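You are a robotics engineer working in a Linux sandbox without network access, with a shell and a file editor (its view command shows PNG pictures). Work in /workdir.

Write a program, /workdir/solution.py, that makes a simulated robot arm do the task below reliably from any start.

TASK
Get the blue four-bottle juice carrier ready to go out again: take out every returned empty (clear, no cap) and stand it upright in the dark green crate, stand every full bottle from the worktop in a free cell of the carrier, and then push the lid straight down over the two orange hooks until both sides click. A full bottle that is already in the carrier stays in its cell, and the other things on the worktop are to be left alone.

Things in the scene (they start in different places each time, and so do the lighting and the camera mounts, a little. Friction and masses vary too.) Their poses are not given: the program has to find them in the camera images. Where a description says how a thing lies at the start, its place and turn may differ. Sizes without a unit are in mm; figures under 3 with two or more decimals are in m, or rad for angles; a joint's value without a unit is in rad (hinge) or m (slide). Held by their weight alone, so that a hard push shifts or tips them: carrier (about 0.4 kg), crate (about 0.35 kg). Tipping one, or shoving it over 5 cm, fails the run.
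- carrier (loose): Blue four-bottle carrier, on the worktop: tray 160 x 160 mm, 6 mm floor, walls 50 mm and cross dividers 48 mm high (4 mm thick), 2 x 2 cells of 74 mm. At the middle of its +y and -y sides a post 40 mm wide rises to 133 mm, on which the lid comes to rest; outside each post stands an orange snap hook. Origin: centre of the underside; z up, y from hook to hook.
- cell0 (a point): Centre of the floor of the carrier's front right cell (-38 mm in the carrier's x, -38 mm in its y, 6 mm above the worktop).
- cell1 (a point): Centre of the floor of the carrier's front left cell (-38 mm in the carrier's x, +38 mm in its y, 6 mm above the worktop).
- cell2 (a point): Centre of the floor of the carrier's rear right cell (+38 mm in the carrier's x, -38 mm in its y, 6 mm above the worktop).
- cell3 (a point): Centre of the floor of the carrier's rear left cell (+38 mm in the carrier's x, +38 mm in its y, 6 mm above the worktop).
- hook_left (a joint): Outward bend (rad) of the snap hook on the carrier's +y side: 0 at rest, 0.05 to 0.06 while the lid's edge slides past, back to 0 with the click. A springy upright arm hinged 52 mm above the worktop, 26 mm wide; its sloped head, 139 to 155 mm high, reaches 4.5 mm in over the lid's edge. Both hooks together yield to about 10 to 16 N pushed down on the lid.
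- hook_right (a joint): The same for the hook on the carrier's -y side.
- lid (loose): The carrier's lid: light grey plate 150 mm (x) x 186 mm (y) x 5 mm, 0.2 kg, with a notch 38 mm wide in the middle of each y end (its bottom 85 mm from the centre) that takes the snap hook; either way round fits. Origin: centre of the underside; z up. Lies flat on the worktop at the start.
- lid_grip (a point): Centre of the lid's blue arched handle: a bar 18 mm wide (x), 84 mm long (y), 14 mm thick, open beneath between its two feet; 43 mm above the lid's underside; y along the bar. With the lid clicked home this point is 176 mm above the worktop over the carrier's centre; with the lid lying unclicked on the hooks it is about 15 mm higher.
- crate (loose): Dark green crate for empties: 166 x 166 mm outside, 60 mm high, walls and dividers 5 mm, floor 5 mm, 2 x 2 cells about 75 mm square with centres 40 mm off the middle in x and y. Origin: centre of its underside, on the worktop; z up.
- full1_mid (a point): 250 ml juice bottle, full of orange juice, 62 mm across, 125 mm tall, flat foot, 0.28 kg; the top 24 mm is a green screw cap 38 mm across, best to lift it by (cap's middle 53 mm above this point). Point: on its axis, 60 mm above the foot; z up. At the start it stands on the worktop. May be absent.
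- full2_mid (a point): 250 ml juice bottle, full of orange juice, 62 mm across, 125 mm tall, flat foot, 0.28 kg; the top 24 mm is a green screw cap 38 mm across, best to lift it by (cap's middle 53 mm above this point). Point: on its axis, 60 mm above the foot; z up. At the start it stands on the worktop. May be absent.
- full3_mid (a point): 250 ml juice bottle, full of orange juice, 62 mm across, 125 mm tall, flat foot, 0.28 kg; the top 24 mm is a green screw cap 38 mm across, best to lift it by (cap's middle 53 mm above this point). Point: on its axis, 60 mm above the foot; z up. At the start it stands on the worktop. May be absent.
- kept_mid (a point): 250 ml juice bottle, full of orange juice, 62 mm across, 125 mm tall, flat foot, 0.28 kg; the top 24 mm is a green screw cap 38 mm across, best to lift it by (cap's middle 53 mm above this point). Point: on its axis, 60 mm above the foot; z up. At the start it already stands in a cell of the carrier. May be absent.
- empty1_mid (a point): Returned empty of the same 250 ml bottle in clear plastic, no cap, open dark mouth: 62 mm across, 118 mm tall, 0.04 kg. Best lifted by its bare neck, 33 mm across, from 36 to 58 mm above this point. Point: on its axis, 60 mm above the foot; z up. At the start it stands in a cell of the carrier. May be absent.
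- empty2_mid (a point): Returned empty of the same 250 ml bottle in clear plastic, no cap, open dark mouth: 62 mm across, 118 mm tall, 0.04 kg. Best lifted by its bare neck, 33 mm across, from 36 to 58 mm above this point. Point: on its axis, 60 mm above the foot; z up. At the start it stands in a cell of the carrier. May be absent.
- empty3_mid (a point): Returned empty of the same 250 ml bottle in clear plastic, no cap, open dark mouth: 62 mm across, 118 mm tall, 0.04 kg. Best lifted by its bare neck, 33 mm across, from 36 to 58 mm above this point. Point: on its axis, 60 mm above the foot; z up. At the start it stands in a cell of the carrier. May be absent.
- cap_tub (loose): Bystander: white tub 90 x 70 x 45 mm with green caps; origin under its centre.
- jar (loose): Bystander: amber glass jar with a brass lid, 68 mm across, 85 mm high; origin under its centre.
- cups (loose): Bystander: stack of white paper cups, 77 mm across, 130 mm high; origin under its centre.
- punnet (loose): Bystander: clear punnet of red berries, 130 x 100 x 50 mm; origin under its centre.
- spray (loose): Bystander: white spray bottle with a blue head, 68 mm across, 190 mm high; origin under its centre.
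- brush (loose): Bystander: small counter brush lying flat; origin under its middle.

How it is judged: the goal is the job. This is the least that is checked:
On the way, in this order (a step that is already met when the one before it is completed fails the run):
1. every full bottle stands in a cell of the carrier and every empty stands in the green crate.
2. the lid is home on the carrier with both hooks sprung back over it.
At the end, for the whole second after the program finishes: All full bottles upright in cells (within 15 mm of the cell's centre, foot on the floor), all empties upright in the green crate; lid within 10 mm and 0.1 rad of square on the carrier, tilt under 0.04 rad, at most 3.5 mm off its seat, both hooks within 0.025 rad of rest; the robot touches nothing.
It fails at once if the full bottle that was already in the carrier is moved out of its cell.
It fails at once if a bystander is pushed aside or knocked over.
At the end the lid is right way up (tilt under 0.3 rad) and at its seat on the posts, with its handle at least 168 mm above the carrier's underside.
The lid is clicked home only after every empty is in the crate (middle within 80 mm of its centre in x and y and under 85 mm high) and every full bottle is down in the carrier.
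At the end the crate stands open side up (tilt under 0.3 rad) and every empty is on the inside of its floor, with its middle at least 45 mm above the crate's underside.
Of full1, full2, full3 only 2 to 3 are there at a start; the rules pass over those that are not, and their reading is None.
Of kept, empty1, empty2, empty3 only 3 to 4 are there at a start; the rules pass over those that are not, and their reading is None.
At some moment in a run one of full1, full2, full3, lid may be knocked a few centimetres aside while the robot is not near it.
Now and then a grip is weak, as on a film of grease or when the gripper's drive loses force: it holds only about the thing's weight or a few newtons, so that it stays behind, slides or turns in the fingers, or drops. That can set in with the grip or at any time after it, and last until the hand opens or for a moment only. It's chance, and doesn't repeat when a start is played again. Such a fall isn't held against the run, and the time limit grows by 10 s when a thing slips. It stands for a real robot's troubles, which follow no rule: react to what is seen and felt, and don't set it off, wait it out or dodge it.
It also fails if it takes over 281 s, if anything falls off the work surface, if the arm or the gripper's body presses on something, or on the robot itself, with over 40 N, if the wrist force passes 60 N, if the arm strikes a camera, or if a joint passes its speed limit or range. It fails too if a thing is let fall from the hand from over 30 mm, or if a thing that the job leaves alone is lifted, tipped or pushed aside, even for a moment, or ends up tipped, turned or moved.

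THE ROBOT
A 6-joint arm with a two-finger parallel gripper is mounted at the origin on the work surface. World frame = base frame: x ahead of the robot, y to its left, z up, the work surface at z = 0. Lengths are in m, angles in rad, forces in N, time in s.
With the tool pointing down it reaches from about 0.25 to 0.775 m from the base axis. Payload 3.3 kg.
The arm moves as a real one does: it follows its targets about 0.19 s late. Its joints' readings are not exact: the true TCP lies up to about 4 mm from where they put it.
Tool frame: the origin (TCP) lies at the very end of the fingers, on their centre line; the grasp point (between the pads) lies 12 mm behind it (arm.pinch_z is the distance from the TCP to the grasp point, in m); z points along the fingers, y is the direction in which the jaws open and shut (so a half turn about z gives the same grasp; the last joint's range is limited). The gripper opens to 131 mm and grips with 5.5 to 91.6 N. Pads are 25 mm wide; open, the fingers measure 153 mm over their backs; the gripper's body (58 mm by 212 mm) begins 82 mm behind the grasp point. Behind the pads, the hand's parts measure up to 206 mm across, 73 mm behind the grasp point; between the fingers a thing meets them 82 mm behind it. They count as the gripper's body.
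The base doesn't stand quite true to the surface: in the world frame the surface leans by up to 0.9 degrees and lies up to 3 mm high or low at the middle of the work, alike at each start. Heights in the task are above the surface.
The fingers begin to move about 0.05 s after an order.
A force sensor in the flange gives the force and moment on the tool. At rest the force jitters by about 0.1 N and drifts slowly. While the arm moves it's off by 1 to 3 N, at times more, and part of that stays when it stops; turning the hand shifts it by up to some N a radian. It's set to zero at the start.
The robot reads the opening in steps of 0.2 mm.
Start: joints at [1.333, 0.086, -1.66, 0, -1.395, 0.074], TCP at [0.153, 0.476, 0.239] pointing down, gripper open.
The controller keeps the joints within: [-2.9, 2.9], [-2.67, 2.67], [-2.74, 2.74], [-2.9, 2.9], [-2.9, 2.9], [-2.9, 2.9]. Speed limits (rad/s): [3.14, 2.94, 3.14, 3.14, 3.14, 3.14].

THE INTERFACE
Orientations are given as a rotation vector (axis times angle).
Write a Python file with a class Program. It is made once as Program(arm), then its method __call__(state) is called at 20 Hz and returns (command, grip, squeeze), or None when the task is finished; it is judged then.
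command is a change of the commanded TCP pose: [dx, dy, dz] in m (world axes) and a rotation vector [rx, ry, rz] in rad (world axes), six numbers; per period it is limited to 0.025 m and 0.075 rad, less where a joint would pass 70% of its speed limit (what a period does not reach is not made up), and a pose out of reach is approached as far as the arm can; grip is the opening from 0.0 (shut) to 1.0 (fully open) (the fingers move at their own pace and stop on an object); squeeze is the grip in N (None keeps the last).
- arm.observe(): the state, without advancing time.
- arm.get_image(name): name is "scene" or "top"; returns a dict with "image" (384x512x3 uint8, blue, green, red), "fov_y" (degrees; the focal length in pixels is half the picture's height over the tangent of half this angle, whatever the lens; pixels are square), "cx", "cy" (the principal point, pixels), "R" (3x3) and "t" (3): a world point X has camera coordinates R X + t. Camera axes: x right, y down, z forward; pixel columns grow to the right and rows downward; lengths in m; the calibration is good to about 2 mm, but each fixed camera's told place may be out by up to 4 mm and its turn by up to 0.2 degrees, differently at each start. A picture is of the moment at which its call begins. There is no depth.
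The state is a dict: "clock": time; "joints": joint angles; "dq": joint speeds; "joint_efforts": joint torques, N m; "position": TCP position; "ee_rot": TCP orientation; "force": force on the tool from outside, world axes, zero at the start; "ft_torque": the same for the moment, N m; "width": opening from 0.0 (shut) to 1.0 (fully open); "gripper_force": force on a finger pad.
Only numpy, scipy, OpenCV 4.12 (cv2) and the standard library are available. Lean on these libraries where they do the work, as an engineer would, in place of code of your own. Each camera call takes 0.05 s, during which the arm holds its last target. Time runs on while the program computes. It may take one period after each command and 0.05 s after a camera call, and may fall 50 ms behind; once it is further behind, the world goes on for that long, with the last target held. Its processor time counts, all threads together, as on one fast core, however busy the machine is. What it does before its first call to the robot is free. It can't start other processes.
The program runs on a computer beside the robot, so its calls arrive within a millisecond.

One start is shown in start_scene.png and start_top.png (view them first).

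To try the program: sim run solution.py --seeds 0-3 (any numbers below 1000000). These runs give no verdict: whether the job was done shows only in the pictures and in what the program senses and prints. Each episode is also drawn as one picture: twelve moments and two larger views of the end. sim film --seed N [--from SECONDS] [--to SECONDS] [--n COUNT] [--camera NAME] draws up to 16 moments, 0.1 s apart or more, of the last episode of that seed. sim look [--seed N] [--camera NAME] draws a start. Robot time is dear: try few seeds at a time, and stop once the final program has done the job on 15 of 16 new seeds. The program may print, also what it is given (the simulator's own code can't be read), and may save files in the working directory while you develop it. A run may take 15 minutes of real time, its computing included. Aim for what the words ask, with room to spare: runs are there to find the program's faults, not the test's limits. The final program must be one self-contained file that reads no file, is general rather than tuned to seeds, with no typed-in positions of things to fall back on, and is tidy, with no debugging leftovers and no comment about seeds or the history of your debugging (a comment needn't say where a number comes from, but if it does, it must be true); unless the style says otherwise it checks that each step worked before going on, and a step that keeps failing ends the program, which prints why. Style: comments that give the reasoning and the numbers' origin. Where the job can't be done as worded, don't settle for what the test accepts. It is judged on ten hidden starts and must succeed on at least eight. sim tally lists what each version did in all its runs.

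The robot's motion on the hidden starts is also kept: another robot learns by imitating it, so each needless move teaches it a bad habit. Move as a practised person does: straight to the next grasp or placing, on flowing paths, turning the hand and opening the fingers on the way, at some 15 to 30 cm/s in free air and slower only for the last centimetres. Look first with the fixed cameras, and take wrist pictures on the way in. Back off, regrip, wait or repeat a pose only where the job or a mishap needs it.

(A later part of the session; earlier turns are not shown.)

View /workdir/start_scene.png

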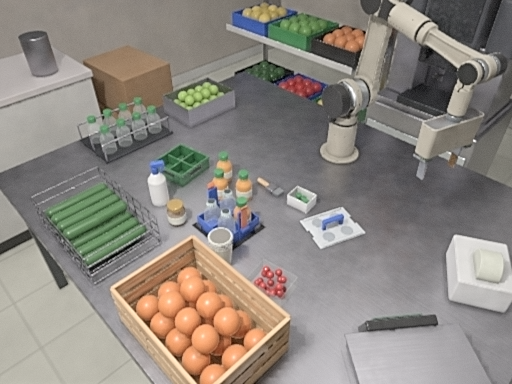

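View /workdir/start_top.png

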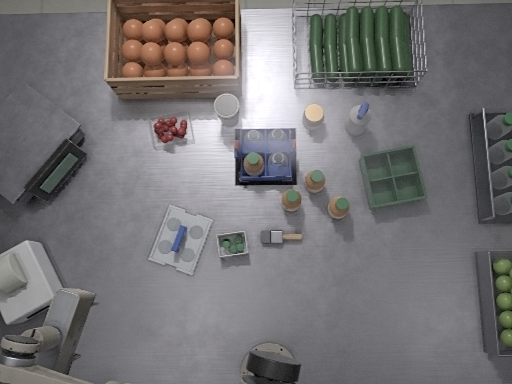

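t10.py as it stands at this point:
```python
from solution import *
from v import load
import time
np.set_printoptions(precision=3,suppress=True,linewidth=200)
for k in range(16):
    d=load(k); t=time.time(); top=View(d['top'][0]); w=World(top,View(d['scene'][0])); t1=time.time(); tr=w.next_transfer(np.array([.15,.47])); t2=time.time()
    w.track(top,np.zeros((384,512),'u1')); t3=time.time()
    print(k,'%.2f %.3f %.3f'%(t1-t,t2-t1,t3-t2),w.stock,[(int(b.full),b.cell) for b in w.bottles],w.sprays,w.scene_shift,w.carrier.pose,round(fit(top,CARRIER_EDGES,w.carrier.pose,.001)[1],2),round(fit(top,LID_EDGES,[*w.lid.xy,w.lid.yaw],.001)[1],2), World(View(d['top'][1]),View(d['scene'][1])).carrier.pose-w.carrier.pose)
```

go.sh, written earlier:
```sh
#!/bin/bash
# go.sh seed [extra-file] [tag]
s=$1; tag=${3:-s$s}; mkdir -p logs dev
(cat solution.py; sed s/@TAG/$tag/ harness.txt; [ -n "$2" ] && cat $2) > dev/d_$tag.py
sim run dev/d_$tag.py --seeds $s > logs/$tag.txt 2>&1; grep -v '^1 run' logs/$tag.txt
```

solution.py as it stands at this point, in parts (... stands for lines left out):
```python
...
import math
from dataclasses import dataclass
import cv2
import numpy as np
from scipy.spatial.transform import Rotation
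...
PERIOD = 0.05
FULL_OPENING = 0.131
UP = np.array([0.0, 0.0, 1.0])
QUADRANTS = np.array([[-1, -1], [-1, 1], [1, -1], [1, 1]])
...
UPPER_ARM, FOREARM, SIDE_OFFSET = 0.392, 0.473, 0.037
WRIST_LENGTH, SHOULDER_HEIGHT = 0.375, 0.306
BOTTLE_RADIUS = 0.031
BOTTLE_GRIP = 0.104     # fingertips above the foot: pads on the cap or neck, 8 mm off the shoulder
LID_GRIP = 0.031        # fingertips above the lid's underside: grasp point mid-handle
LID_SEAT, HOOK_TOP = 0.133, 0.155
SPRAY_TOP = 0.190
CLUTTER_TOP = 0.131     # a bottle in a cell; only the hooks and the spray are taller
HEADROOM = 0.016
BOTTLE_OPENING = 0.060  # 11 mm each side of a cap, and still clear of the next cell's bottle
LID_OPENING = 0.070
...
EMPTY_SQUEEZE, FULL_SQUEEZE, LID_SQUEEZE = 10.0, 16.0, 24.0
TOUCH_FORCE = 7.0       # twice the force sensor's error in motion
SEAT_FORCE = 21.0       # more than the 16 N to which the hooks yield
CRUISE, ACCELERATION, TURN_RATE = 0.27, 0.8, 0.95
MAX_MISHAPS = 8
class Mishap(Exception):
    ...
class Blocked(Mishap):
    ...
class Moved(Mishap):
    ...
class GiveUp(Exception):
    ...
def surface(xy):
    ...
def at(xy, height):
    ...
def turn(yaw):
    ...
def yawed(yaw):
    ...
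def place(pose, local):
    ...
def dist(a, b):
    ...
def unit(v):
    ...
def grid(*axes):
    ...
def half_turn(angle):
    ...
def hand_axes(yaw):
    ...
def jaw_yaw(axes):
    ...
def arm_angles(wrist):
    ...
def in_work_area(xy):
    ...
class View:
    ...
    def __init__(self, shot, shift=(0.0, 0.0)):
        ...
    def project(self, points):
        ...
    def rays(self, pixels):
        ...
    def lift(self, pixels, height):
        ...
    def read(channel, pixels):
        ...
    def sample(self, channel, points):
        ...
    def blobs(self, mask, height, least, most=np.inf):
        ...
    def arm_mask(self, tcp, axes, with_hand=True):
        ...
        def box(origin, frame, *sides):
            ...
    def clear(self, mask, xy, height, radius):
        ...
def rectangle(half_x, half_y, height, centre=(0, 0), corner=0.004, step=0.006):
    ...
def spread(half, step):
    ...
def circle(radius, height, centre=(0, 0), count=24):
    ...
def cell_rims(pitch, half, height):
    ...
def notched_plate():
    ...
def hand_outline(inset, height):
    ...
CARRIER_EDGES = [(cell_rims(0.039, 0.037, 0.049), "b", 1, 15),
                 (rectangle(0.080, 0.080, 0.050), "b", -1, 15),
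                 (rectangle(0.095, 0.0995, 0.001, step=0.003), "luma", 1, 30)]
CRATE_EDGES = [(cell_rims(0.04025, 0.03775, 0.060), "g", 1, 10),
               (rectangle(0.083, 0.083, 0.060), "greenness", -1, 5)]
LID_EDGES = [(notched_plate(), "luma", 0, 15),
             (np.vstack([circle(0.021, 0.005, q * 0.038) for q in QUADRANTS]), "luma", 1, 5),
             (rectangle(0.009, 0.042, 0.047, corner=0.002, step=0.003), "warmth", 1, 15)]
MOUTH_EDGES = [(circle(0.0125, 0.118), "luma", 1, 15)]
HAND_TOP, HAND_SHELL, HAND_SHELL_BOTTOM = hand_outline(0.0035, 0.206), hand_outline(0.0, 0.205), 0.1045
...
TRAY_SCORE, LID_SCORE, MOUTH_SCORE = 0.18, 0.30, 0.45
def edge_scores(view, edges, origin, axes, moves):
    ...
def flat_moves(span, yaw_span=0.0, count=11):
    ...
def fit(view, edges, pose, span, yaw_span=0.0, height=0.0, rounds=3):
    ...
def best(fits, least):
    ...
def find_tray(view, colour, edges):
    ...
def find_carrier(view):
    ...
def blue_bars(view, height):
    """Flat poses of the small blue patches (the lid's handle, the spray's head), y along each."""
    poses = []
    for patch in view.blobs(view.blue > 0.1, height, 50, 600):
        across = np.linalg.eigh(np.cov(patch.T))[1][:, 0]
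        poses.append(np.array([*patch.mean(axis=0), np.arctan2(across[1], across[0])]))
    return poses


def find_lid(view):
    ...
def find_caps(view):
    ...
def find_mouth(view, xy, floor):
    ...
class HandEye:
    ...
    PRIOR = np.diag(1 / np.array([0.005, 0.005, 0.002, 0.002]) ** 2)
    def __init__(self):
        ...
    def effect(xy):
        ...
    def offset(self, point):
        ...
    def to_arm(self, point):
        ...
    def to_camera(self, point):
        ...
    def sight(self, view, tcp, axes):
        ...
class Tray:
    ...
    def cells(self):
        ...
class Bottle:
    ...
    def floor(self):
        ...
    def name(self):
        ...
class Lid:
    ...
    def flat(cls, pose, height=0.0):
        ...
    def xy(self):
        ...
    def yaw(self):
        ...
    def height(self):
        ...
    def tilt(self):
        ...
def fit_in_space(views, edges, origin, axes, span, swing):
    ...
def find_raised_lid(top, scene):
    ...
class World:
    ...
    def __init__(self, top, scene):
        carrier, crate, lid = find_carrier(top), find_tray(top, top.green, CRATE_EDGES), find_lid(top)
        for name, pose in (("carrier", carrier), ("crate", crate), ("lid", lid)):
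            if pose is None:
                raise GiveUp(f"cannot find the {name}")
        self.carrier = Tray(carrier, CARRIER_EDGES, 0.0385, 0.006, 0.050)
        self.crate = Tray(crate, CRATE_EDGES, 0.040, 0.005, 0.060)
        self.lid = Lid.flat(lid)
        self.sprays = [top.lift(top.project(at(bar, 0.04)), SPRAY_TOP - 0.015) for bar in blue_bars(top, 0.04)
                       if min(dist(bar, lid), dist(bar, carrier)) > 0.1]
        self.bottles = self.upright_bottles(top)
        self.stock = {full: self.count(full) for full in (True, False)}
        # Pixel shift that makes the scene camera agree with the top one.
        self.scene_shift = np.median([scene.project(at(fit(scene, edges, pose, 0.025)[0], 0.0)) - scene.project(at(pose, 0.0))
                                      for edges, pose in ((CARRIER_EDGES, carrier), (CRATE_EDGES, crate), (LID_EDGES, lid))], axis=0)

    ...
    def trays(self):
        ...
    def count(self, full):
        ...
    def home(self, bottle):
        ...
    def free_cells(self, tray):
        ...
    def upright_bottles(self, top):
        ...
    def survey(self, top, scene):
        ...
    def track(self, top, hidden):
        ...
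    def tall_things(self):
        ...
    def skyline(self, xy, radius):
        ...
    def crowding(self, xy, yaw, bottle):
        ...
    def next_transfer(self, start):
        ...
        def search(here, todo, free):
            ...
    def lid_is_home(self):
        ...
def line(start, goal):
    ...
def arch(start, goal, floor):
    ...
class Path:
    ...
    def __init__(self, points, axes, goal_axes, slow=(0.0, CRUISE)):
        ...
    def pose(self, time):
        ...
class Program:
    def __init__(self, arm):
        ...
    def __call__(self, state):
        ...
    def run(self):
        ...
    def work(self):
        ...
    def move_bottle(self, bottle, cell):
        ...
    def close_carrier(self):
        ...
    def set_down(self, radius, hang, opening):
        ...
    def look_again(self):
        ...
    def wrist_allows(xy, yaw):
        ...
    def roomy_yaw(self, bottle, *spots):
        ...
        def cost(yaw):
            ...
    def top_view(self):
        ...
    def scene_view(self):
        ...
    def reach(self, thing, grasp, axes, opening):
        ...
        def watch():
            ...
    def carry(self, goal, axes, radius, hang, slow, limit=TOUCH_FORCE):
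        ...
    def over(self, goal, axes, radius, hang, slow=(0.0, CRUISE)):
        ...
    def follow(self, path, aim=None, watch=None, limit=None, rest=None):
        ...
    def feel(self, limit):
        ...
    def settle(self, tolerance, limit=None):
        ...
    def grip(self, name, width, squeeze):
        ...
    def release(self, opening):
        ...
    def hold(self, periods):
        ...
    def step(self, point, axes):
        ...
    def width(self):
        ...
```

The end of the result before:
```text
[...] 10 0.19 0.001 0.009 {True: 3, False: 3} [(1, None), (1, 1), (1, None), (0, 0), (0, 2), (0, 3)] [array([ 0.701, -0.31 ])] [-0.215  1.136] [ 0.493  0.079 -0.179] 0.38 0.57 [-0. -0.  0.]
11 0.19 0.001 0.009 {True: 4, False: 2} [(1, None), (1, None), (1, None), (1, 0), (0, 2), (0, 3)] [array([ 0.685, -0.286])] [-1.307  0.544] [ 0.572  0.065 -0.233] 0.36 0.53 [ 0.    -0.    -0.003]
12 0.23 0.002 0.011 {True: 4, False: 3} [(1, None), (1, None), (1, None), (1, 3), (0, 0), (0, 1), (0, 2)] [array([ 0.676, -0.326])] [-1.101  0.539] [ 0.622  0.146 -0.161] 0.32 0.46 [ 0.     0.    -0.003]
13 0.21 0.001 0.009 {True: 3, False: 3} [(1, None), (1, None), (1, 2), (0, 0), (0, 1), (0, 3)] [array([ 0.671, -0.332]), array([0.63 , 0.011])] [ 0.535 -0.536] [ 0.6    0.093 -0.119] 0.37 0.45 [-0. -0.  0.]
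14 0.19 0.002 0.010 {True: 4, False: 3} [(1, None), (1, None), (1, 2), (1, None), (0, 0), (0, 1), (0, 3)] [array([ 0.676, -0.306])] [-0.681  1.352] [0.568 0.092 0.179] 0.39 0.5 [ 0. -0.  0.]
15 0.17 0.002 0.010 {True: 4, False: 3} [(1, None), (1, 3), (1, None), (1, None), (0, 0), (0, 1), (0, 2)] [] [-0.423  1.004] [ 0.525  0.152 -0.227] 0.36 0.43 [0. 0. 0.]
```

```bash
cd /workdir; python3 - <<'E'
s=open('solution.py').read()
s=s.replace("view.blobs(view.blue > 0.1, height, 50, 600)","view.blobs(view.blue > 0.07, height, 25, 600)")
s=s.replace("if min(dist(bar, lid), dist(bar, carrier)) > 0.1]","if dist(bar, lid) > 0.05 and dist(bar, carrier) > 0.13]")
open('solution.py','w').write(s)
E
python3 t10.py | cut -d']' -f2-4; for s in 0 2 5; do ./go.sh $s & done; wait
```

```text
 [array([ 0.707, -0.287])] [ 1.846 -1.787
 [array([ 0.693, -0.294])] [-2.373  0.71 
 [array([ 0.706, -0.301])] [2.153 0.45 
 [array([ 0.713, -0.306])] [0.077 0.69 
 [array([ 0.728, -0.351])] [-0.596  0.79 
 [array([ 0.675, -0.353])] [-1.013 -0.06 
 [array([ 0.741, -0.307])] [-0.835  1.311
 [array([ 0.718, -0.352])] [1.078 0.192
 [array([ 0.706, -0.345])] [-0.48   0.791
 [array([ 0.738, -0.306])] [1.732 0.53 
 [array([ 0.701, -0.31 ])] [-0.215  1.179
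 [array([ 0.686, -0.286])] [-1.307  0.544
 [array([ 0.676, -0.326])] [-0.767  0.539
 [array([ 0.671, -0.332])] [ 0.535 -0.471
 [array([ 0.676, -0.306])] [-0.681  1.352
 [] [-0.423  0.942] [ 0.525  0.152 -0.227
seed 0: ran (41.15 s, 0.1 s of it while the program computed)
  peaks (forces smoothed over 0.04 s; joint_speed as a share of its limit): {'wrist_N': 21.64, 'joint_speed': 0.36}
  printed:
    giving up: cannot find a dropped full bottle
    lid [-26.5  -4. ] h 0.0 tilt 0.000 yaw -0.262 stock {True: 3, False: 2} eye [ 5.5  1.3 -1.5  2.9] 37
seed 0 drawn, picture: /workdir/pics/film_26_0.png
seed 5: ran (43.38 s, 0.07 s of it while the program computed)
  peaks (forces smoothed over 0.04 s; joint_speed as a share of its limit): {'wrist_N': 19.72, 'joint_speed': 0.32}
  printed:
    giving up: cannot find a dropped full bottle
    lid [-49.8  -1. ] h 0.0 tilt 0.000 yaw 0.306 stock {True: 3, False: 2} eye [ 0.5  0.3 -2.1  1. ] 35
seed 5 drawn, picture: /workdir/pics/film_27_5.png
seed 2: ran (49.34 s, 0.09 s of it while the program computed)
  peaks (forces smoothed over 0.04 s; joint_speed as a share of its limit): {'wrist_N': 19.49, 'joint_speed': 0.27}
  printed:
    giving up: cannot find a dropped full bottle
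    lid [-35.6 -12.5] h 0.0 tilt 0.000 yaw -0.241 stock {True: 3, False: 3} eye [ 6.8  1.3 -1.7  2. ] 28
seed 2 drawn, picture: /workdir/pics/film_28_2.png
```

View /workdir/pics/film_28_2.png

```bash
cd /workdir; cat > lg.py <<'E'
import pickle,sys,numpy as np
np.set_printoptions(precision=1,suppress=True,linewidth=200)
log,pics=pickle.load(open('logs/%s.pkl'%sys.argv[1],'rb')); a,b=map(float,sys.argv[2:4])
for st,p,o,h,cpu,e in log:
    if a<=st['clock']<=b: print('%.2f'%st['clock'],st['position']*1e3,p*1e3,st['force'],round(st['width']*131,1),round(st['gripper_force'],1),'cpu %.0f'%(cpu*1e3))
E
python3 lg.py s2 44.3 47.3; python3 - <<'E'
import pickle,numpy as np
np.set_printoptions(precision=1,suppress=True,linewidth=200)
for t in ('s0','s2','s5'):
    log,pics=pickle.load(open('/workdir/logs/%s.pkl'%t,'rb'))
    for i in range(1,len(log)):
        if bool(log[i][3])!=bool(log[i-1][3]): print(t,'%.2f'%log[i][0]['clock'],log[i][3],round(log[i][0]['width']*131,1),log[i][5]*1e3)
E
```

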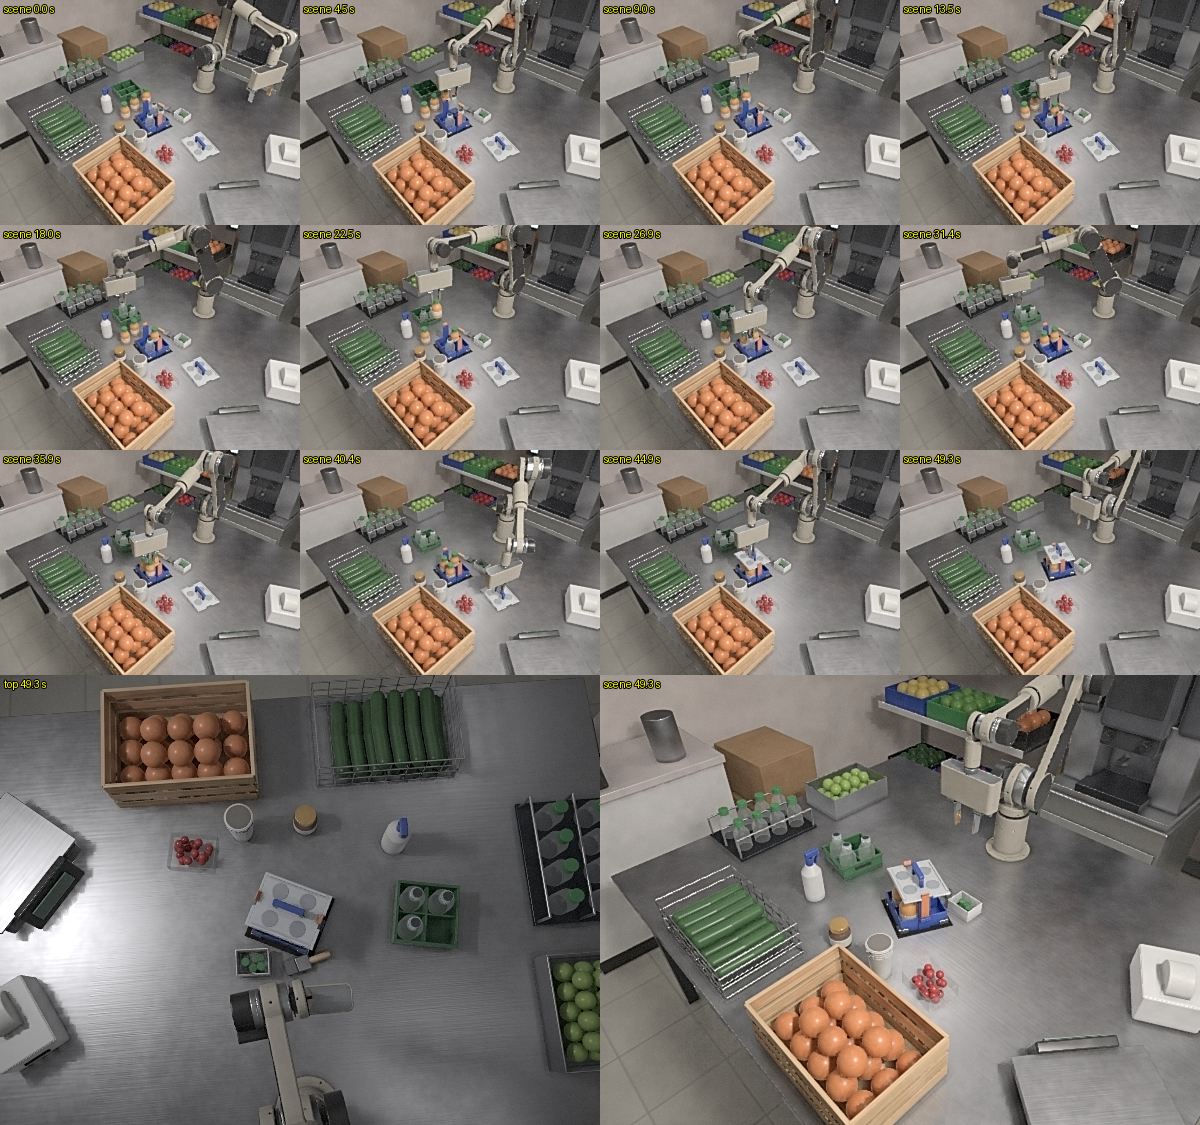

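```text
44.34 [574.4  16.6 164.8] [574.2  16.4 163.3] [ 0.2 -1.2 -2.1] 17.9 24.0 cpu 1
44.39 [574.4  16.6 164.6] [574.2  16.4 163.1] [-0.2 -1.1 -1.5] 17.9 24.0 cpu 0
44.44 [574.4  16.6 164.4] [574.2  16.4 162.9] [-0.5 -1.8  0.6] 17.9 24.0 cpu 0
44.49 [574.4  16.6 164.3] [574.2  16.4 162.7] [-0.7 -2.   1.9] 17.9 24.0 cpu 0
44.54 [574.5  16.6 164.3] [574.2  16.4 162.5] [-1.4 -1.7  1.9] 17.9 24.0 cpu 0
44.59 [574.5  16.6 164.3] [574.2  16.4 162.3] [-1.7 -1.4  6.4] 17.9 24.0 cpu 1
44.64 [574.5  16.6 164.3] [574.2  16.4 162.1] [-2.3 -1.6  7.7] 17.9 24.0 cpu 0
44.69 [574.5  16.6 164.3] [574.2  16.4 161.9] [-2.9 -1.4  9.2] 17.9 24.0 cpu 0
44.74 [574.5  16.6 164.3] [574.2  16.4 161.7] [-3.5 -1.2 10.8] 17.9 24.0 cpu 0
44.79 [574.5  16.6 164.3] [574.2  16.4 161.6] [-3.8 -1.2 12.4] 17.9 24.0 cpu 0
44.84 [574.5  16.6 164.3] [574.2  16.4 161.5] [-4.5 -1.4 13.6] 17.9 24.0 cpu 1
44.89 [574.5  16.5 164.3] [574.2  16.4 161.4] [-5.1 -1.2 15.3] 17.9 24.0 cpu 0
44.94 [574.5  16.6 164.3] [574.2  16.4 161.3] [-5.5 -1.4 16.4] 17.9 24.0 cpu 0
44.99 [574.5  16.6 164.3] [574.2  16.4 161.2] [-5.8 -1.4 17.4] 17.9 24.0 cpu 0
45.04 [574.5  16.6 164.3] [574.2  16.4 164.3] [-6.1 -1.4 18.4] 17.9 24.0 cpu 1
45.09 [574.5  16.6 164.3] [574.2  16.4 164.3] [-6.3 -1.1 19.2] 17.9 24.0 cpu 0
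45.14 [574.5  16.6 164.3] [574.2  16.4 164.3] [-6.3 -1.3 19. ] 17.9 24.0 cpu 25
45.24 [574.9  16.6 163.8] [574.2  16.4 164.3] [-0.1 -0.1  0.5] 32.3 0.0 cpu 0
45.29 [574.9  16.6 163.8] [574.2  16.4 164.3] [-0.1  0.1  0.2] 43.2 0.0 cpu 0
45.34 [574.9  16.6 163.8] [574.2  16.4 164.3] [-0.3 -0.2  0.4] 54.5 0.0 cpu 0
45.39 [574.9  16.6 163.8] [573.9  16.3 164.3] [-0.1  0.   0.1] 64.3 0.0 cpu 24
45.49 [574.9  16.6 163.8] [573.   16.3 164.5] [-0.  -0.   0.1] 69.3 0.0 cpu 0
45.54 [574.9  16.6 163.8] [570.8  16.2 164.9] [-0.2 -0.1  0.1] 69.8 0.0 cpu 0
45.59 [574.9  16.6 163.8] [567.   16.  165.6] [ 0.1 -0.3  0.1] 69.8 0.0 cpu 1
45.64 [574.5  16.6 163.7] [561.3  15.7 166.6] [ 0.2 -0.7  0.7] 70.0 0.0 cpu 0
45.69 [573.4  16.5 163.1] [554.   15.3 168. ] [ 0.7 -1.  -0.4] 70.0 0.0 cpu 1
45.74 [570.9  16.2 162.7] [545.5  14.8 169.5] [ 1.5 -0.5 -1.4] 70.0 0.0 cpu 0
45.79 [566.9  15.9 163. ] [536.2  14.3 171.2] [-0.8  0.6 -0.6] 70.0 0.0 cpu 0
45.84 [561.4  15.4 164.1] [526.8  13.8 172.9] [-0.4  1.2 -0.6] 70.0 0.0 cpu 1
45.89 [554.7  14.7 165.7] [517.8  13.3 174.6] [-0.1 -1.2 -0.9] 70.0 0.0 cpu 0
45.94 [547.1  14.1 167.6] [509.3  12.9 176.1] [ 6.5  2.2 -3. ] 70.0 1.3 cpu 0
45.99 [538.8  13.3 169.6] [501.3  12.4 177.6] [ 5.6 -0.  -2.6] 70.0 1.8 cpu 0
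46.04 [530.8  12.5 171.5] [493.7  12.  179. ] [ 5.7 -1.  -3.2] 70.0 2.4 cpu 2
46.09 [522.2  11.7 173.2] [486.3  11.6 180.4] [-0.8  0.6  0.6] 70.0 0.1 cpu 0
46.14 [513.8  11.1 174.9] [479.2  11.2 181.7] [ 1.6 -0.6 -1. ] 70.0 1.2 cpu 1
46.19 [505.9  10.6 176.5] [472.3  10.9 182.9] [1.2 0.3 0.2] 70.0 0.5 cpu 0
46.24 [498.4  10.2 178. ] [465.6  10.5 184.2] [ 2.6 -1.8 -3.5] 70.0 1.5 cpu 0
46.29 [491.2   9.8 179.5] [459.   10.2 185.4] [ 2.4 -1.5 -2.4] 70.0 1.1 cpu 0
46.34 [484.4   9.5 180.8] [452.5   9.8 186.6] [ 2.2 -0.9 -2.5] 70.0 1.0 cpu 0
46.39 [477.5   9.2 182.2] [446.2   9.5 187.7] [-0.9 -2.4  0.5] 70.0 0.4 cpu 0
46.44 [470.3   8.8 183.4] [439.8   9.1 188.9] [-1.3 -3.1  1.1] 70.0 0.0 cpu 0
46.49 [463.4   8.5 184.6] [433.5   8.8 190. ] [-1.  -1.1  0.1] 70.0 0.0 cpu 0
46.54 [456.7   8.2 185.7] [427.3   8.5 191.2] [-1.  -0.5 -1.2] 70.0 0.0 cpu 0
46.59 [450.2   7.9 186.9] [421.1   8.1 192.3] [-0.9 -2.4 -1. ] 70.0 0.0 cpu 1
46.64 [443.8   7.5 188.1] [414.8   7.8 193.5] [ 0.1 -1.2 -1.4] 70.0 0.0 cpu 0
46.69 [437.5   7.3 189.2] [408.6   7.5 194.6] [-0.4 -1.1 -0.5] 70.0 0.0 cpu 0
46.74 [431.2   7.  190.4] [402.3   7.1 195.8] [-2.2 -2.2 -0.5] 70.0 0.0 cpu 0
46.79 [424.9   6.7 191.5] [396.    6.8 196.9] [-1.7 -2.7 -0.1] 70.0 0.0 cpu 0
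46.84 [418.6   6.4 192.7] [389.5   6.4 198.1] [-1.7 -0.6  0.2] 70.0 0.0 cpu 0
46.89 [412.3   6.1 193.8] [383.    6.1 199.3] [ 0.1 -2.5  0.7] 70.0 0.0 cpu 0
46.94 [406.    5.8 194.9] [376.4   5.7 200.5] [ 1.1 -2.6 -1.1] 70.0 0.0 cpu 0
46.99 [399.7   5.5 196.1] [369.6   5.4 201.7] [ 1.2 -1.4 -0.7] 70.0 0.0 cpu 0
47.04 [393.3   5.2 197.3] [362.7   5.  203. ] [ 1.1 -0.5  0.2] 70.0 0.0 cpu 0
47.09 [386.8   4.9 198.5] [355.5   4.6 204.3] [-1.1 -0.8 -1.2] 70.0 0.0 cpu 0
47.14 [380.2   4.6 199.7] [348.1   4.2 205.7] [-1.3 -0.5 -2.2] 70.0 0.0 cpu 0
47.19 [373.4   4.2 200.9] [340.3   3.8 207.1] [-0.5 -1.7 -0.3] 70.0 0.0 cpu 1
47.24 [366.5   3.9 202.2] [332.1   3.3 208.6] [-1.3 -1.7 -1.2] 70.0 0.0 cpu 0
47.29 [359.4   3.6 203.5] [323.5   2.9 210.2] [-0.9 -1.4 -0.2] 70.0 0.0 cpu 0
s0 3.60 0.033 32.5 [ 4.9  2.8 -1.2  1.5]
s0 8.05 None 32.5 [ 4.9  2.8 -1.2  1.5]
s0 10.05 0.038 37.3 [ 5.6  2.  -0.8  3.4]
s0 14.05 None 37.3 [ 5.6  2.  -0.8  3.4]
s0 16.25 0.033 32.5 [ 5.5  1.8 -0.9  3.2]
s0 20.75 None 32.5 [ 5.5  1.8 -0.9  3.2]
s0 23.45 0.038 37.3 [ 5.4  1.6 -0.9  3.6]
s0 27.10 None 37.3 [ 5.4  1.6 -0.9  3.6]
s0 31.50 0.018 17.9 [ 5.5  1.4 -1.5  3. ]
s0 37.15 None 17.9 [ 5.5  1.4 -1.5  3. ]
s2 3.84 0.033 32.5 [ 6.4  2.8 -0.4  1.6]
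s2 7.64 None 32.7 [ 6.4  2.8 -0.4  1.6]
s2 9.74 0.038 37.5 [ 6.4  2.8 -0.4  1.6]
s2 12.99 None 37.5 [ 6.4  2.8 -0.4  1.6]
s2 15.09 0.033 32.5 [ 6.8  2.1 -0.8  2.6]
s2 18.99 None 32.5 [ 6.8  2.1 -0.8  2.6]
s2 21.14 0.038 37.5 [ 6.8  2.1 -0.8  2.6]
s2 24.34 None 37.5 [ 6.8  2.1 -0.8  2.6]
s2 26.44 0.033 32.5 [ 6.8  1.8 -1.2  3. ]
s2 30.64 None 32.5 [ 6.8  1.8 -1.2  3. ]
s2 33.29 0.038 37.5 [ 6.8  1.8 -1.2  3. ]
s2 36.64 None 37.5 [ 6.8  1.8 -1.2  3. ]
s2 40.04 0.018 17.9 [ 6.8  1.3 -1.7  2.3]
s2 45.09 None 17.9 [ 6.8  1.3 -1.7  2.3]
s5 4.28 0.033 32.5 [ 0.8  1.2 -1.7  1.4]
s5 8.72 None 32.5 [ 0.8  1.2 -1.7  1.4]
s5 12.72 0.038 37.3 [ 0.1  0.8 -2.8 -0.1]
s5 15.68 None 37.3 [ 0.1  0.8 -2.8 -0.1]
s5 17.98 0.038 37.3 [ 0.1  0.8 -2.8 -0.1]
s5 21.32 None 37.3 [ 0.1  0.8 -2.8 -0.1]
s5 23.68 0.033 32.5 [ 0.4  0.6 -2.5  0.6]
s5 28.18 None 32.5 [ 0.4  0.6 -2.5  0.6]
s5 33.02 0.018 17.9 [ 0.6  0.2 -1.7  1.3]
s5 38.42 None 17.9 [ 0.6  0.2 -1.7  1.3]
```

```bash
cd /workdir; python3 lg.py s2 42.6 44.3 | cut -c1-80; python3 lg.py s5 36.2 38.5 | cut -c1-80; cat > acc.py <<'E'
from solution import *
import pickle,sys
np.set_printoptions(precision=1,suppress=True,linewidth=200)
for t in sys.argv[1:]:
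    log,pics=pickle.load(open('logs/%s.pkl'%t,'rb'))
    w=World(View(pics[0][2]),View(pics[1][2])); c0=w.carrier.pose.copy(); k0=w.crate.pose.copy()
    tl=[l[0]['clock'] for l in log if l[3]==0.018]
    top=View([p for p in pics if p[0]=='top' and p[1]['clock']<tl[0]][-1][2]); end=View(pics[-2][2]); sc=View(pics[-1][2],w.scene_shift)
    out=[]
    for v,tray in((top,w.carrier),(end,w.crate)):
        tray.pose=fit(v,tray.edges,tray.pose,.006,.03)[0]
        out+=[((b.xy-tray.cells[b.cell])*1e3) for b in w.upright_bottles(v) if b.tray is tray]
    L=find_raised_lid(end,sc); cp=fit(end,CARRIER_EDGES,c0,.006,.03)
    print(t,*out,'trays moved',(w.carrier.pose-c0)*1e3,(cp[0]-c0)*1e3,round(cp[1],2),(w.crate.pose-k0)*1e3)
    if L: print('   lid',(L.xy-c0[:2])@turn(c0[2])*1e3,'h %.1f tilt %.3f yaw %.3f'%(L.height*1e3,L.tilt,half_turn(L.yaw-c0[2])),[round(edge_scores(v,LID_EDGES,L.origin,L.axes,np.zeros((1,6)))[0],2) for v in(end,sc)],'flat',[round(fit(end,LID_EDGES,b,.012,.12)[1],2) for b in blue_bars(end,.04)])
E
python3 acc.py s0 s2 s5
```

```text
42.64 [573.2  20.2 193.6] [574.2  16.4 182.7] [ 0.5 -1.8 -3.6] 17.9 24.0 cpu 0
42.69 [573.4  19.2 190.7] [574.2  16.4 181.2] [-0.7 -1.2 -2.8] 17.9 24.0 cpu 0
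42.74 [573.7  18.5 188.6] [574.2  16.4 179.7] [-0.7  0.1 -2.9] 17.9 24.0 cpu 1
42.79 [574.   18.  186.8] [574.2  16.4 178.2] [-0.7  0.  -2.5] 17.9 24.0 cpu 0
42.84 [574.2  17.7 185.1] [574.2  16.4 176.7] [-0.2 -0.2 -1.9] 17.9 24.0 cpu 0
42.89 [574.3  17.4 183.4] [574.2  16.4 175.2] [ 0.5 -0.8 -1.8] 17.9 24.0 cpu 0
42.94 [574.4  17.2 181.8] [574.2  16.4 173.7] [ 0.1 -1.8 -1.2] 17.9 24.0 cpu 0
42.99 [574.4  16.9 180.2] [574.2  16.4 172.2] [-0.5 -1.6 -0.3] 17.9 24.0 cpu 0
43.04 [574.5  16.8 178.8] [574.2  16.4 170.7] [-0.4 -1.2  2.1] 17.9 24.0 cpu 0
43.09 [574.7  16.7 177.4] [574.2  16.4 169.3] [-0.6 -0.8  3.9] 17.9 24.0 cpu 0
43.14 [574.8  16.6 176. ] [574.2  16.4 168. ] [-0.2 -0.7  5.1] 17.9 24.0 cpu 0
43.19 [575.   16.6 174.7] [574.2  16.4 167. ] [-0.8 -0.9 12.8] 17.9 24.0 cpu 0
43.24 [575.   16.6 173.1] [574.2  16.4 166.4] [ 0.9 -0.4  1.1] 17.9 24.0 cpu 0
43.29 [574.6  16.5 171.1] [574.2  16.4 166. ] [-0.1 -0.9  0.2] 17.9 24.0 cpu 0
43.34 [574.2  16.5 169.3] [574.2  16.4 165.8] [ 0.4  0.2 -1.1] 17.9 24.0 cpu 0
43.39 [573.9  16.5 168. ] [574.2  16.4 165.8] [ 0.9  0.2 -0.6] 17.9 24.0 cpu 1
43.44 [573.9  16.5 167.1] [574.2  16.4 165.8] [ 0.9  1.3 -0.8] 17.9 24.0 cpu 0
43.49 [573.9  16.4 166.7] [574.2  16.4 165.8] [0.5 0.6 0.2] 17.9 24.0 cpu 0
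43.54 [574.   16.7 166.3] [574.2  16.4 165.7] [ 1.3  2.  -1.9] 17.9 24.0 cpu 0
43.59 [574.   16.7 166.1] [574.2  16.4 165.6] [ 0.6  1.8 -1. ] 17.9 24.0 cpu 0
43.64 [573.9  16.6 165.9] [574.2  16.4 165.5] [ 0.5 -1.1 -5.7] 17.9 24.0 cpu 0
43.69 [573.8  16.5 165.7] [574.2  16.4 165.4] [ 0.3  0.1 -3.1] 17.9 24.0 cpu 0
43.74 [573.8  16.5 165.7] [574.2  16.4 165.3] [-0.1 -0.1 -2.7] 17.9 24.0 cpu 1
43.79 [573.9  16.5 165.7] [574.2  16.4 165.2] [ 0.  -0.7 -2.6] 17.9 24.0 cpu 1
43.84 [573.9  16.5 165.7] [574.2  16.4 165.1] [-0.3 -0.5 -2.8] 17.9 24.0 cpu 0
43.89 [574.   16.5 165.7] [574.2  16.4 165. ] [-0.3 -0.9 -3. ] 17.9 24.0 cpu 0
43.94 [574.1  16.5 165.7] [574.2  16.4 164.9] [-0.4 -1.1 -3.2] 17.9 24.0 cpu 0
43.99 [574.2  16.6 165.7] [574.2  16.4 164.7] [-0.2 -1.  -3.3] 17.9 24.0 cpu 0
44.04 [574.3  16.6 165.7] [574.2  16.4 164.5] [-0.7 -1.1 -3.2] 17.9 24.0 cpu 0
44.09 [574.4  16.6 165.7] [574.2  16.4 164.3] [ 0.4 -1.3 -2.4] 17.9 24.0 cpu 0
44.14 [574.4  16.6 165.6] [574.2  16.4 164.1] [ 0.1 -1.2 -2.1] 17.9 24.0 cpu 0
44.19 [574.5  16.6 165.5] [574.2  16.4 163.9] [ 0.1 -1.2 -2. ] 17.9 24.0 cpu 1
44.24 [574.5  16.6 165.4] [574.2  16.4 163.7] [ 0.  -1.  -1.9] 17.9 24.0 cpu 1
44.29 [574.5  16.6 165.2] [574.2  16.4 163.5] [ 0.4 -1.4 -2.1] 17.9 24.0 cpu 0
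36.23 [579.1 -75.4 185.3] [578.4 -74.6 175.9] [-0.1 -0.8 -1.9] 17.9 24.0 cpu 2
36.27 [578.9 -75.2 183.3] [578.4 -74.6 174.4] [-0.4  0.2 -2.3] 17.9 24.0 cpu 1
36.33 [578.8 -75.  181.4] [578.4 -74.6 172.9] [ 0. -0. -1.] 17.9 24.0 cpu 0
36.38 [578.8 -74.9 179.7] [578.4 -74.6 171.4] [-0.3 -1.3  1.6] 17.9 24.0 cpu 0
36.42 [578.9 -74.9 178.3] [578.4 -74.6 169.9] [ 0.1 -1.1  2.7] 17.9 24.0 cpu 0
36.48 [579.1 -74.9 177. ] [578.4 -74.6 168.5] [ 0.1 -1.   4.3] 17.9 24.0 cpu 1
36.52 [579.3 -74.8 175.6] [578.4 -74.6 167.3] [-0.1 -2.   5.9] 17.9 24.0 cpu 0
36.58 [579.4 -74.8 174.3] [578.4 -74.6 166.4] [0.7 0.6 1.9] 17.9 24.0 cpu 2
36.62 [579.3 -74.7 172.6] [578.4 -74.6 165.8] [-1.   0.3  4. ] 17.9 24.0 cpu 0
36.67 [579.1 -74.6 170.9] [578.4 -74.6 165.5] [0.4 0.1 3.5] 17.9 24.0 cpu 0
36.73 [579.  -74.3 169.4] [578.4 -74.6 165.3] [-0.   1.8  5.7] 17.9 24.0 cpu 0
36.77 [578.9 -73.9 168.3] [578.4 -74.6 165.3] [ 0.3  2.7 -2. ] 17.9 24.0 cpu 0
36.83 [578.8 -73.7 167.4] [578.4 -74.6 165.3] [-0.3  1.1  2.3] 17.9 24.0 cpu 0
36.88 [578.7 -73.6 166.7] [578.4 -74.6 165.3] [-0.1  1.2  2.7] 17.9 24.0 cpu 0
36.92 [578.6 -73.6 166.2] [578.4 -74.6 165.3] [0.2 0.8 3.4] 17.9 24.0 cpu 0
36.98 [578.6 -73.7 166. ] [578.4 -74.6 165.3] [0.  0.9 3.3] 17.9 24.0 cpu 0
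37.02 [578.6 -73.6 165.9] [578.4 -74.6 165.3] [-0.4  0.8  3.3] 17.9 24.0 cpu 0
37.08 [578.6 -73.6 165.9] [578.4 -74.6 165.2] [-0.2  0.5  3.4] 17.9 24.0 cpu 0
37.12 [578.6 -73.6 165.9] [578.4 -74.6 165.1] [-0.5  0.9  3.2] 17.9 24.0 cpu 0
37.17 [578.6 -73.7 165.8] [578.4 -74.6 165. ] [-0.3  0.3  3.6] 17.9 24.0 cpu 0
37.23 [578.6 -73.6 165.8] [578.4 -74.6 164.9] [-0.5  0.4  3.6] 17.9 24.0 cpu 0
37.27 [578.6 -73.7 165.7] [578.4 -74.6 164.8] [-0.7  0.5  3.2] 17.9 24.0 cpu 0
37.33 [578.6 -73.7 165.7] [578.4 -74.6 164.7] [-0.7  0.3  3.6] 17.9 24.0 cpu 0
37.38 [578.6 -73.7 165.6] [578.4 -74.6 164.6] [-0.6  0.5  3.4] 17.9 24.0 cpu 0
37.42 [578.6 -73.7 165.5] [578.4 -74.6 164.4] [-0.8  0.6  3.7] 17.9 24.0 cpu 0
37.48 [578.6 -73.7 165.3] [578.4 -74.6 164.3] [-0.3  0.3  3.3] 17.9 24.0 cpu 0
37.52 [578.6 -73.7 165.1] [578.4 -74.6 164.1] [0.  0.1 3.7] 17.9 24.0 cpu 0
37.58 [578.6 -73.7 164.9] [578.4 -74.6 163.9] [ 0.5 -2.4 -2.5] 17.9 24.0 cpu 0
37.62 [578.5 -73.8 164.6] [578.4 -74.6 163.7] [ 0.2 -1.3  1.6] 17.9 24.0 cpu 0
37.67 [578.5 -73.9 164.4] [578.4 -74.6 163.5] [ 0.1 -1.   1.7] 17.9 24.0 cpu 0
37.73 [578.5 -74.  164.3] [578.4 -74.6 163.3] [ 0.4 -0.8  1.8] 17.9 24.0 cpu 0
37.77 [578.5 -74.  164.2] [578.4 -74.6 163.1] [ 0.1 -0.8  2.3] 17.9 24.0 cpu 1
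37.83 [578.5 -74.1 164.1] [578.4 -74.6 162.9] [ 0.3 -1.   2.2] 17.9 24.0 cpu 1
37.88 [578.5 -74.1 164. ] [578.4 -74.6 162.7] [ 0.2 -1.   4.1] 17.9 24.0 cpu 1
37.92 [578.6 -74.1 164. ] [578.4 -74.6 162.5] [-0.1 -0.6  5.7] 17.9 24.0 cpu 0
37.98 [578.6 -74.2 164. ] [578.4 -74.6 162.3] [-0.5 -0.4  6. ] 17.9 24.0 cpu 0
38.02 [578.6 -74.1 164. ] [578.4 -74.6 162.1] [-0.8 -0.3  8.5] 17.9 24.0 cpu 0
38.08 [578.6 -74.1 164. ] [578.4 -74.6 161.9] [-1.2 -0.1  9.5] 17.9 24.0 cpu 1
38.12 [578.6 -74.1 164. ] [578.4 -74.6 161.7] [-2.  -0.2 11.3] 17.9 24.0 cpu 0
38.17 [578.6 -74.2 163.9] [578.4 -74.6 161.5] [-2.5  0.3 12.6] 17.9 24.0 cpu 0
38.23 [578.6 -74.2 163.9] [578.4 -74.6 161.3] [-2.9  0.4 14.3] 17.9 24.0 cpu 0
38.27 [578.6 -74.2 163.9] [578.4 -74.6 161.2] [-3.3  1.1 15.7] 17.9 24.0 cpu 0
38.33 [578.7 -74.2 163.9] [578.4 -74.6 161. ] [-3.8  1.1 17.1] 17.9 24.0 cpu 0
38.38 [578.7 -74.2 163.9] [578.4 -74.6 163.9] [-4.2  1.4 18.5] 17.9 24.0 cpu 0
38.42 [578.7 -74.2 163.9] [578.4 -74.6 163.9] [-4.6  1.3 19.4] 17.9 24.0 cpu 0
38.48 [578.7 -74.2 163.9] [578.4 -74.6 163.9] [-4.7  1.4 19.2] 17.9 24.0 cpu 20
s0 [1.2 2.3] [ 1.6 -0.4] [1.9 2.3] [-1.3  0.7] [-1.8 -1.1] trays moved [-0.3 -0.8 -6.7] [  7.5  -8.5 -36.7] 0.02 [0.1 0.3 3.3]
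   lid [-48.6 -23.7] h 132.9 tilt 0.014 yaw -0.259 [np.float32(0.62), np.float32(0.6)] flat [np.float32(0.35), np.float32(0.17), np.float32(0.16), np.float32(0.12)]
s2 [0.4 1.7] [0.3 0.9] [0.3 1.3] [ 1.1 -1.3] [ 0.  -0.7] [ 0.  -1.1] trays moved [-0.5  0.3  2.2] [  4.   -0.3 -14.4] 0.01 [-0.1  0.1  5.6]
   lid [-60.5 -18. ] h 130.2 tilt 0.010 yaw -0.238 [np.float32(0.6), np.float32(0.57)] flat [np.float32(0.2), np.float32(0.37), np.float32(0.12), np.float32(0.16)]
s5 [1.  0.2] [0.1 2.3] [2.  1.3] [1.1 1.6] [0.9 1.1] trays moved [-0.7 -0.1 -2.2] [  2.8  -4.9 -16.7] 0.02 [ 0.3 -0.1 -2.2]
   lid [-75.1   2.2] h 132.5 tilt 0.033 yaw 0.206 [np.float32(0.62), np.float32(0.52)] flat [np.float32(0.17), np.float32(0.35), np.float32(0.16), np.float32(0.11)]
```

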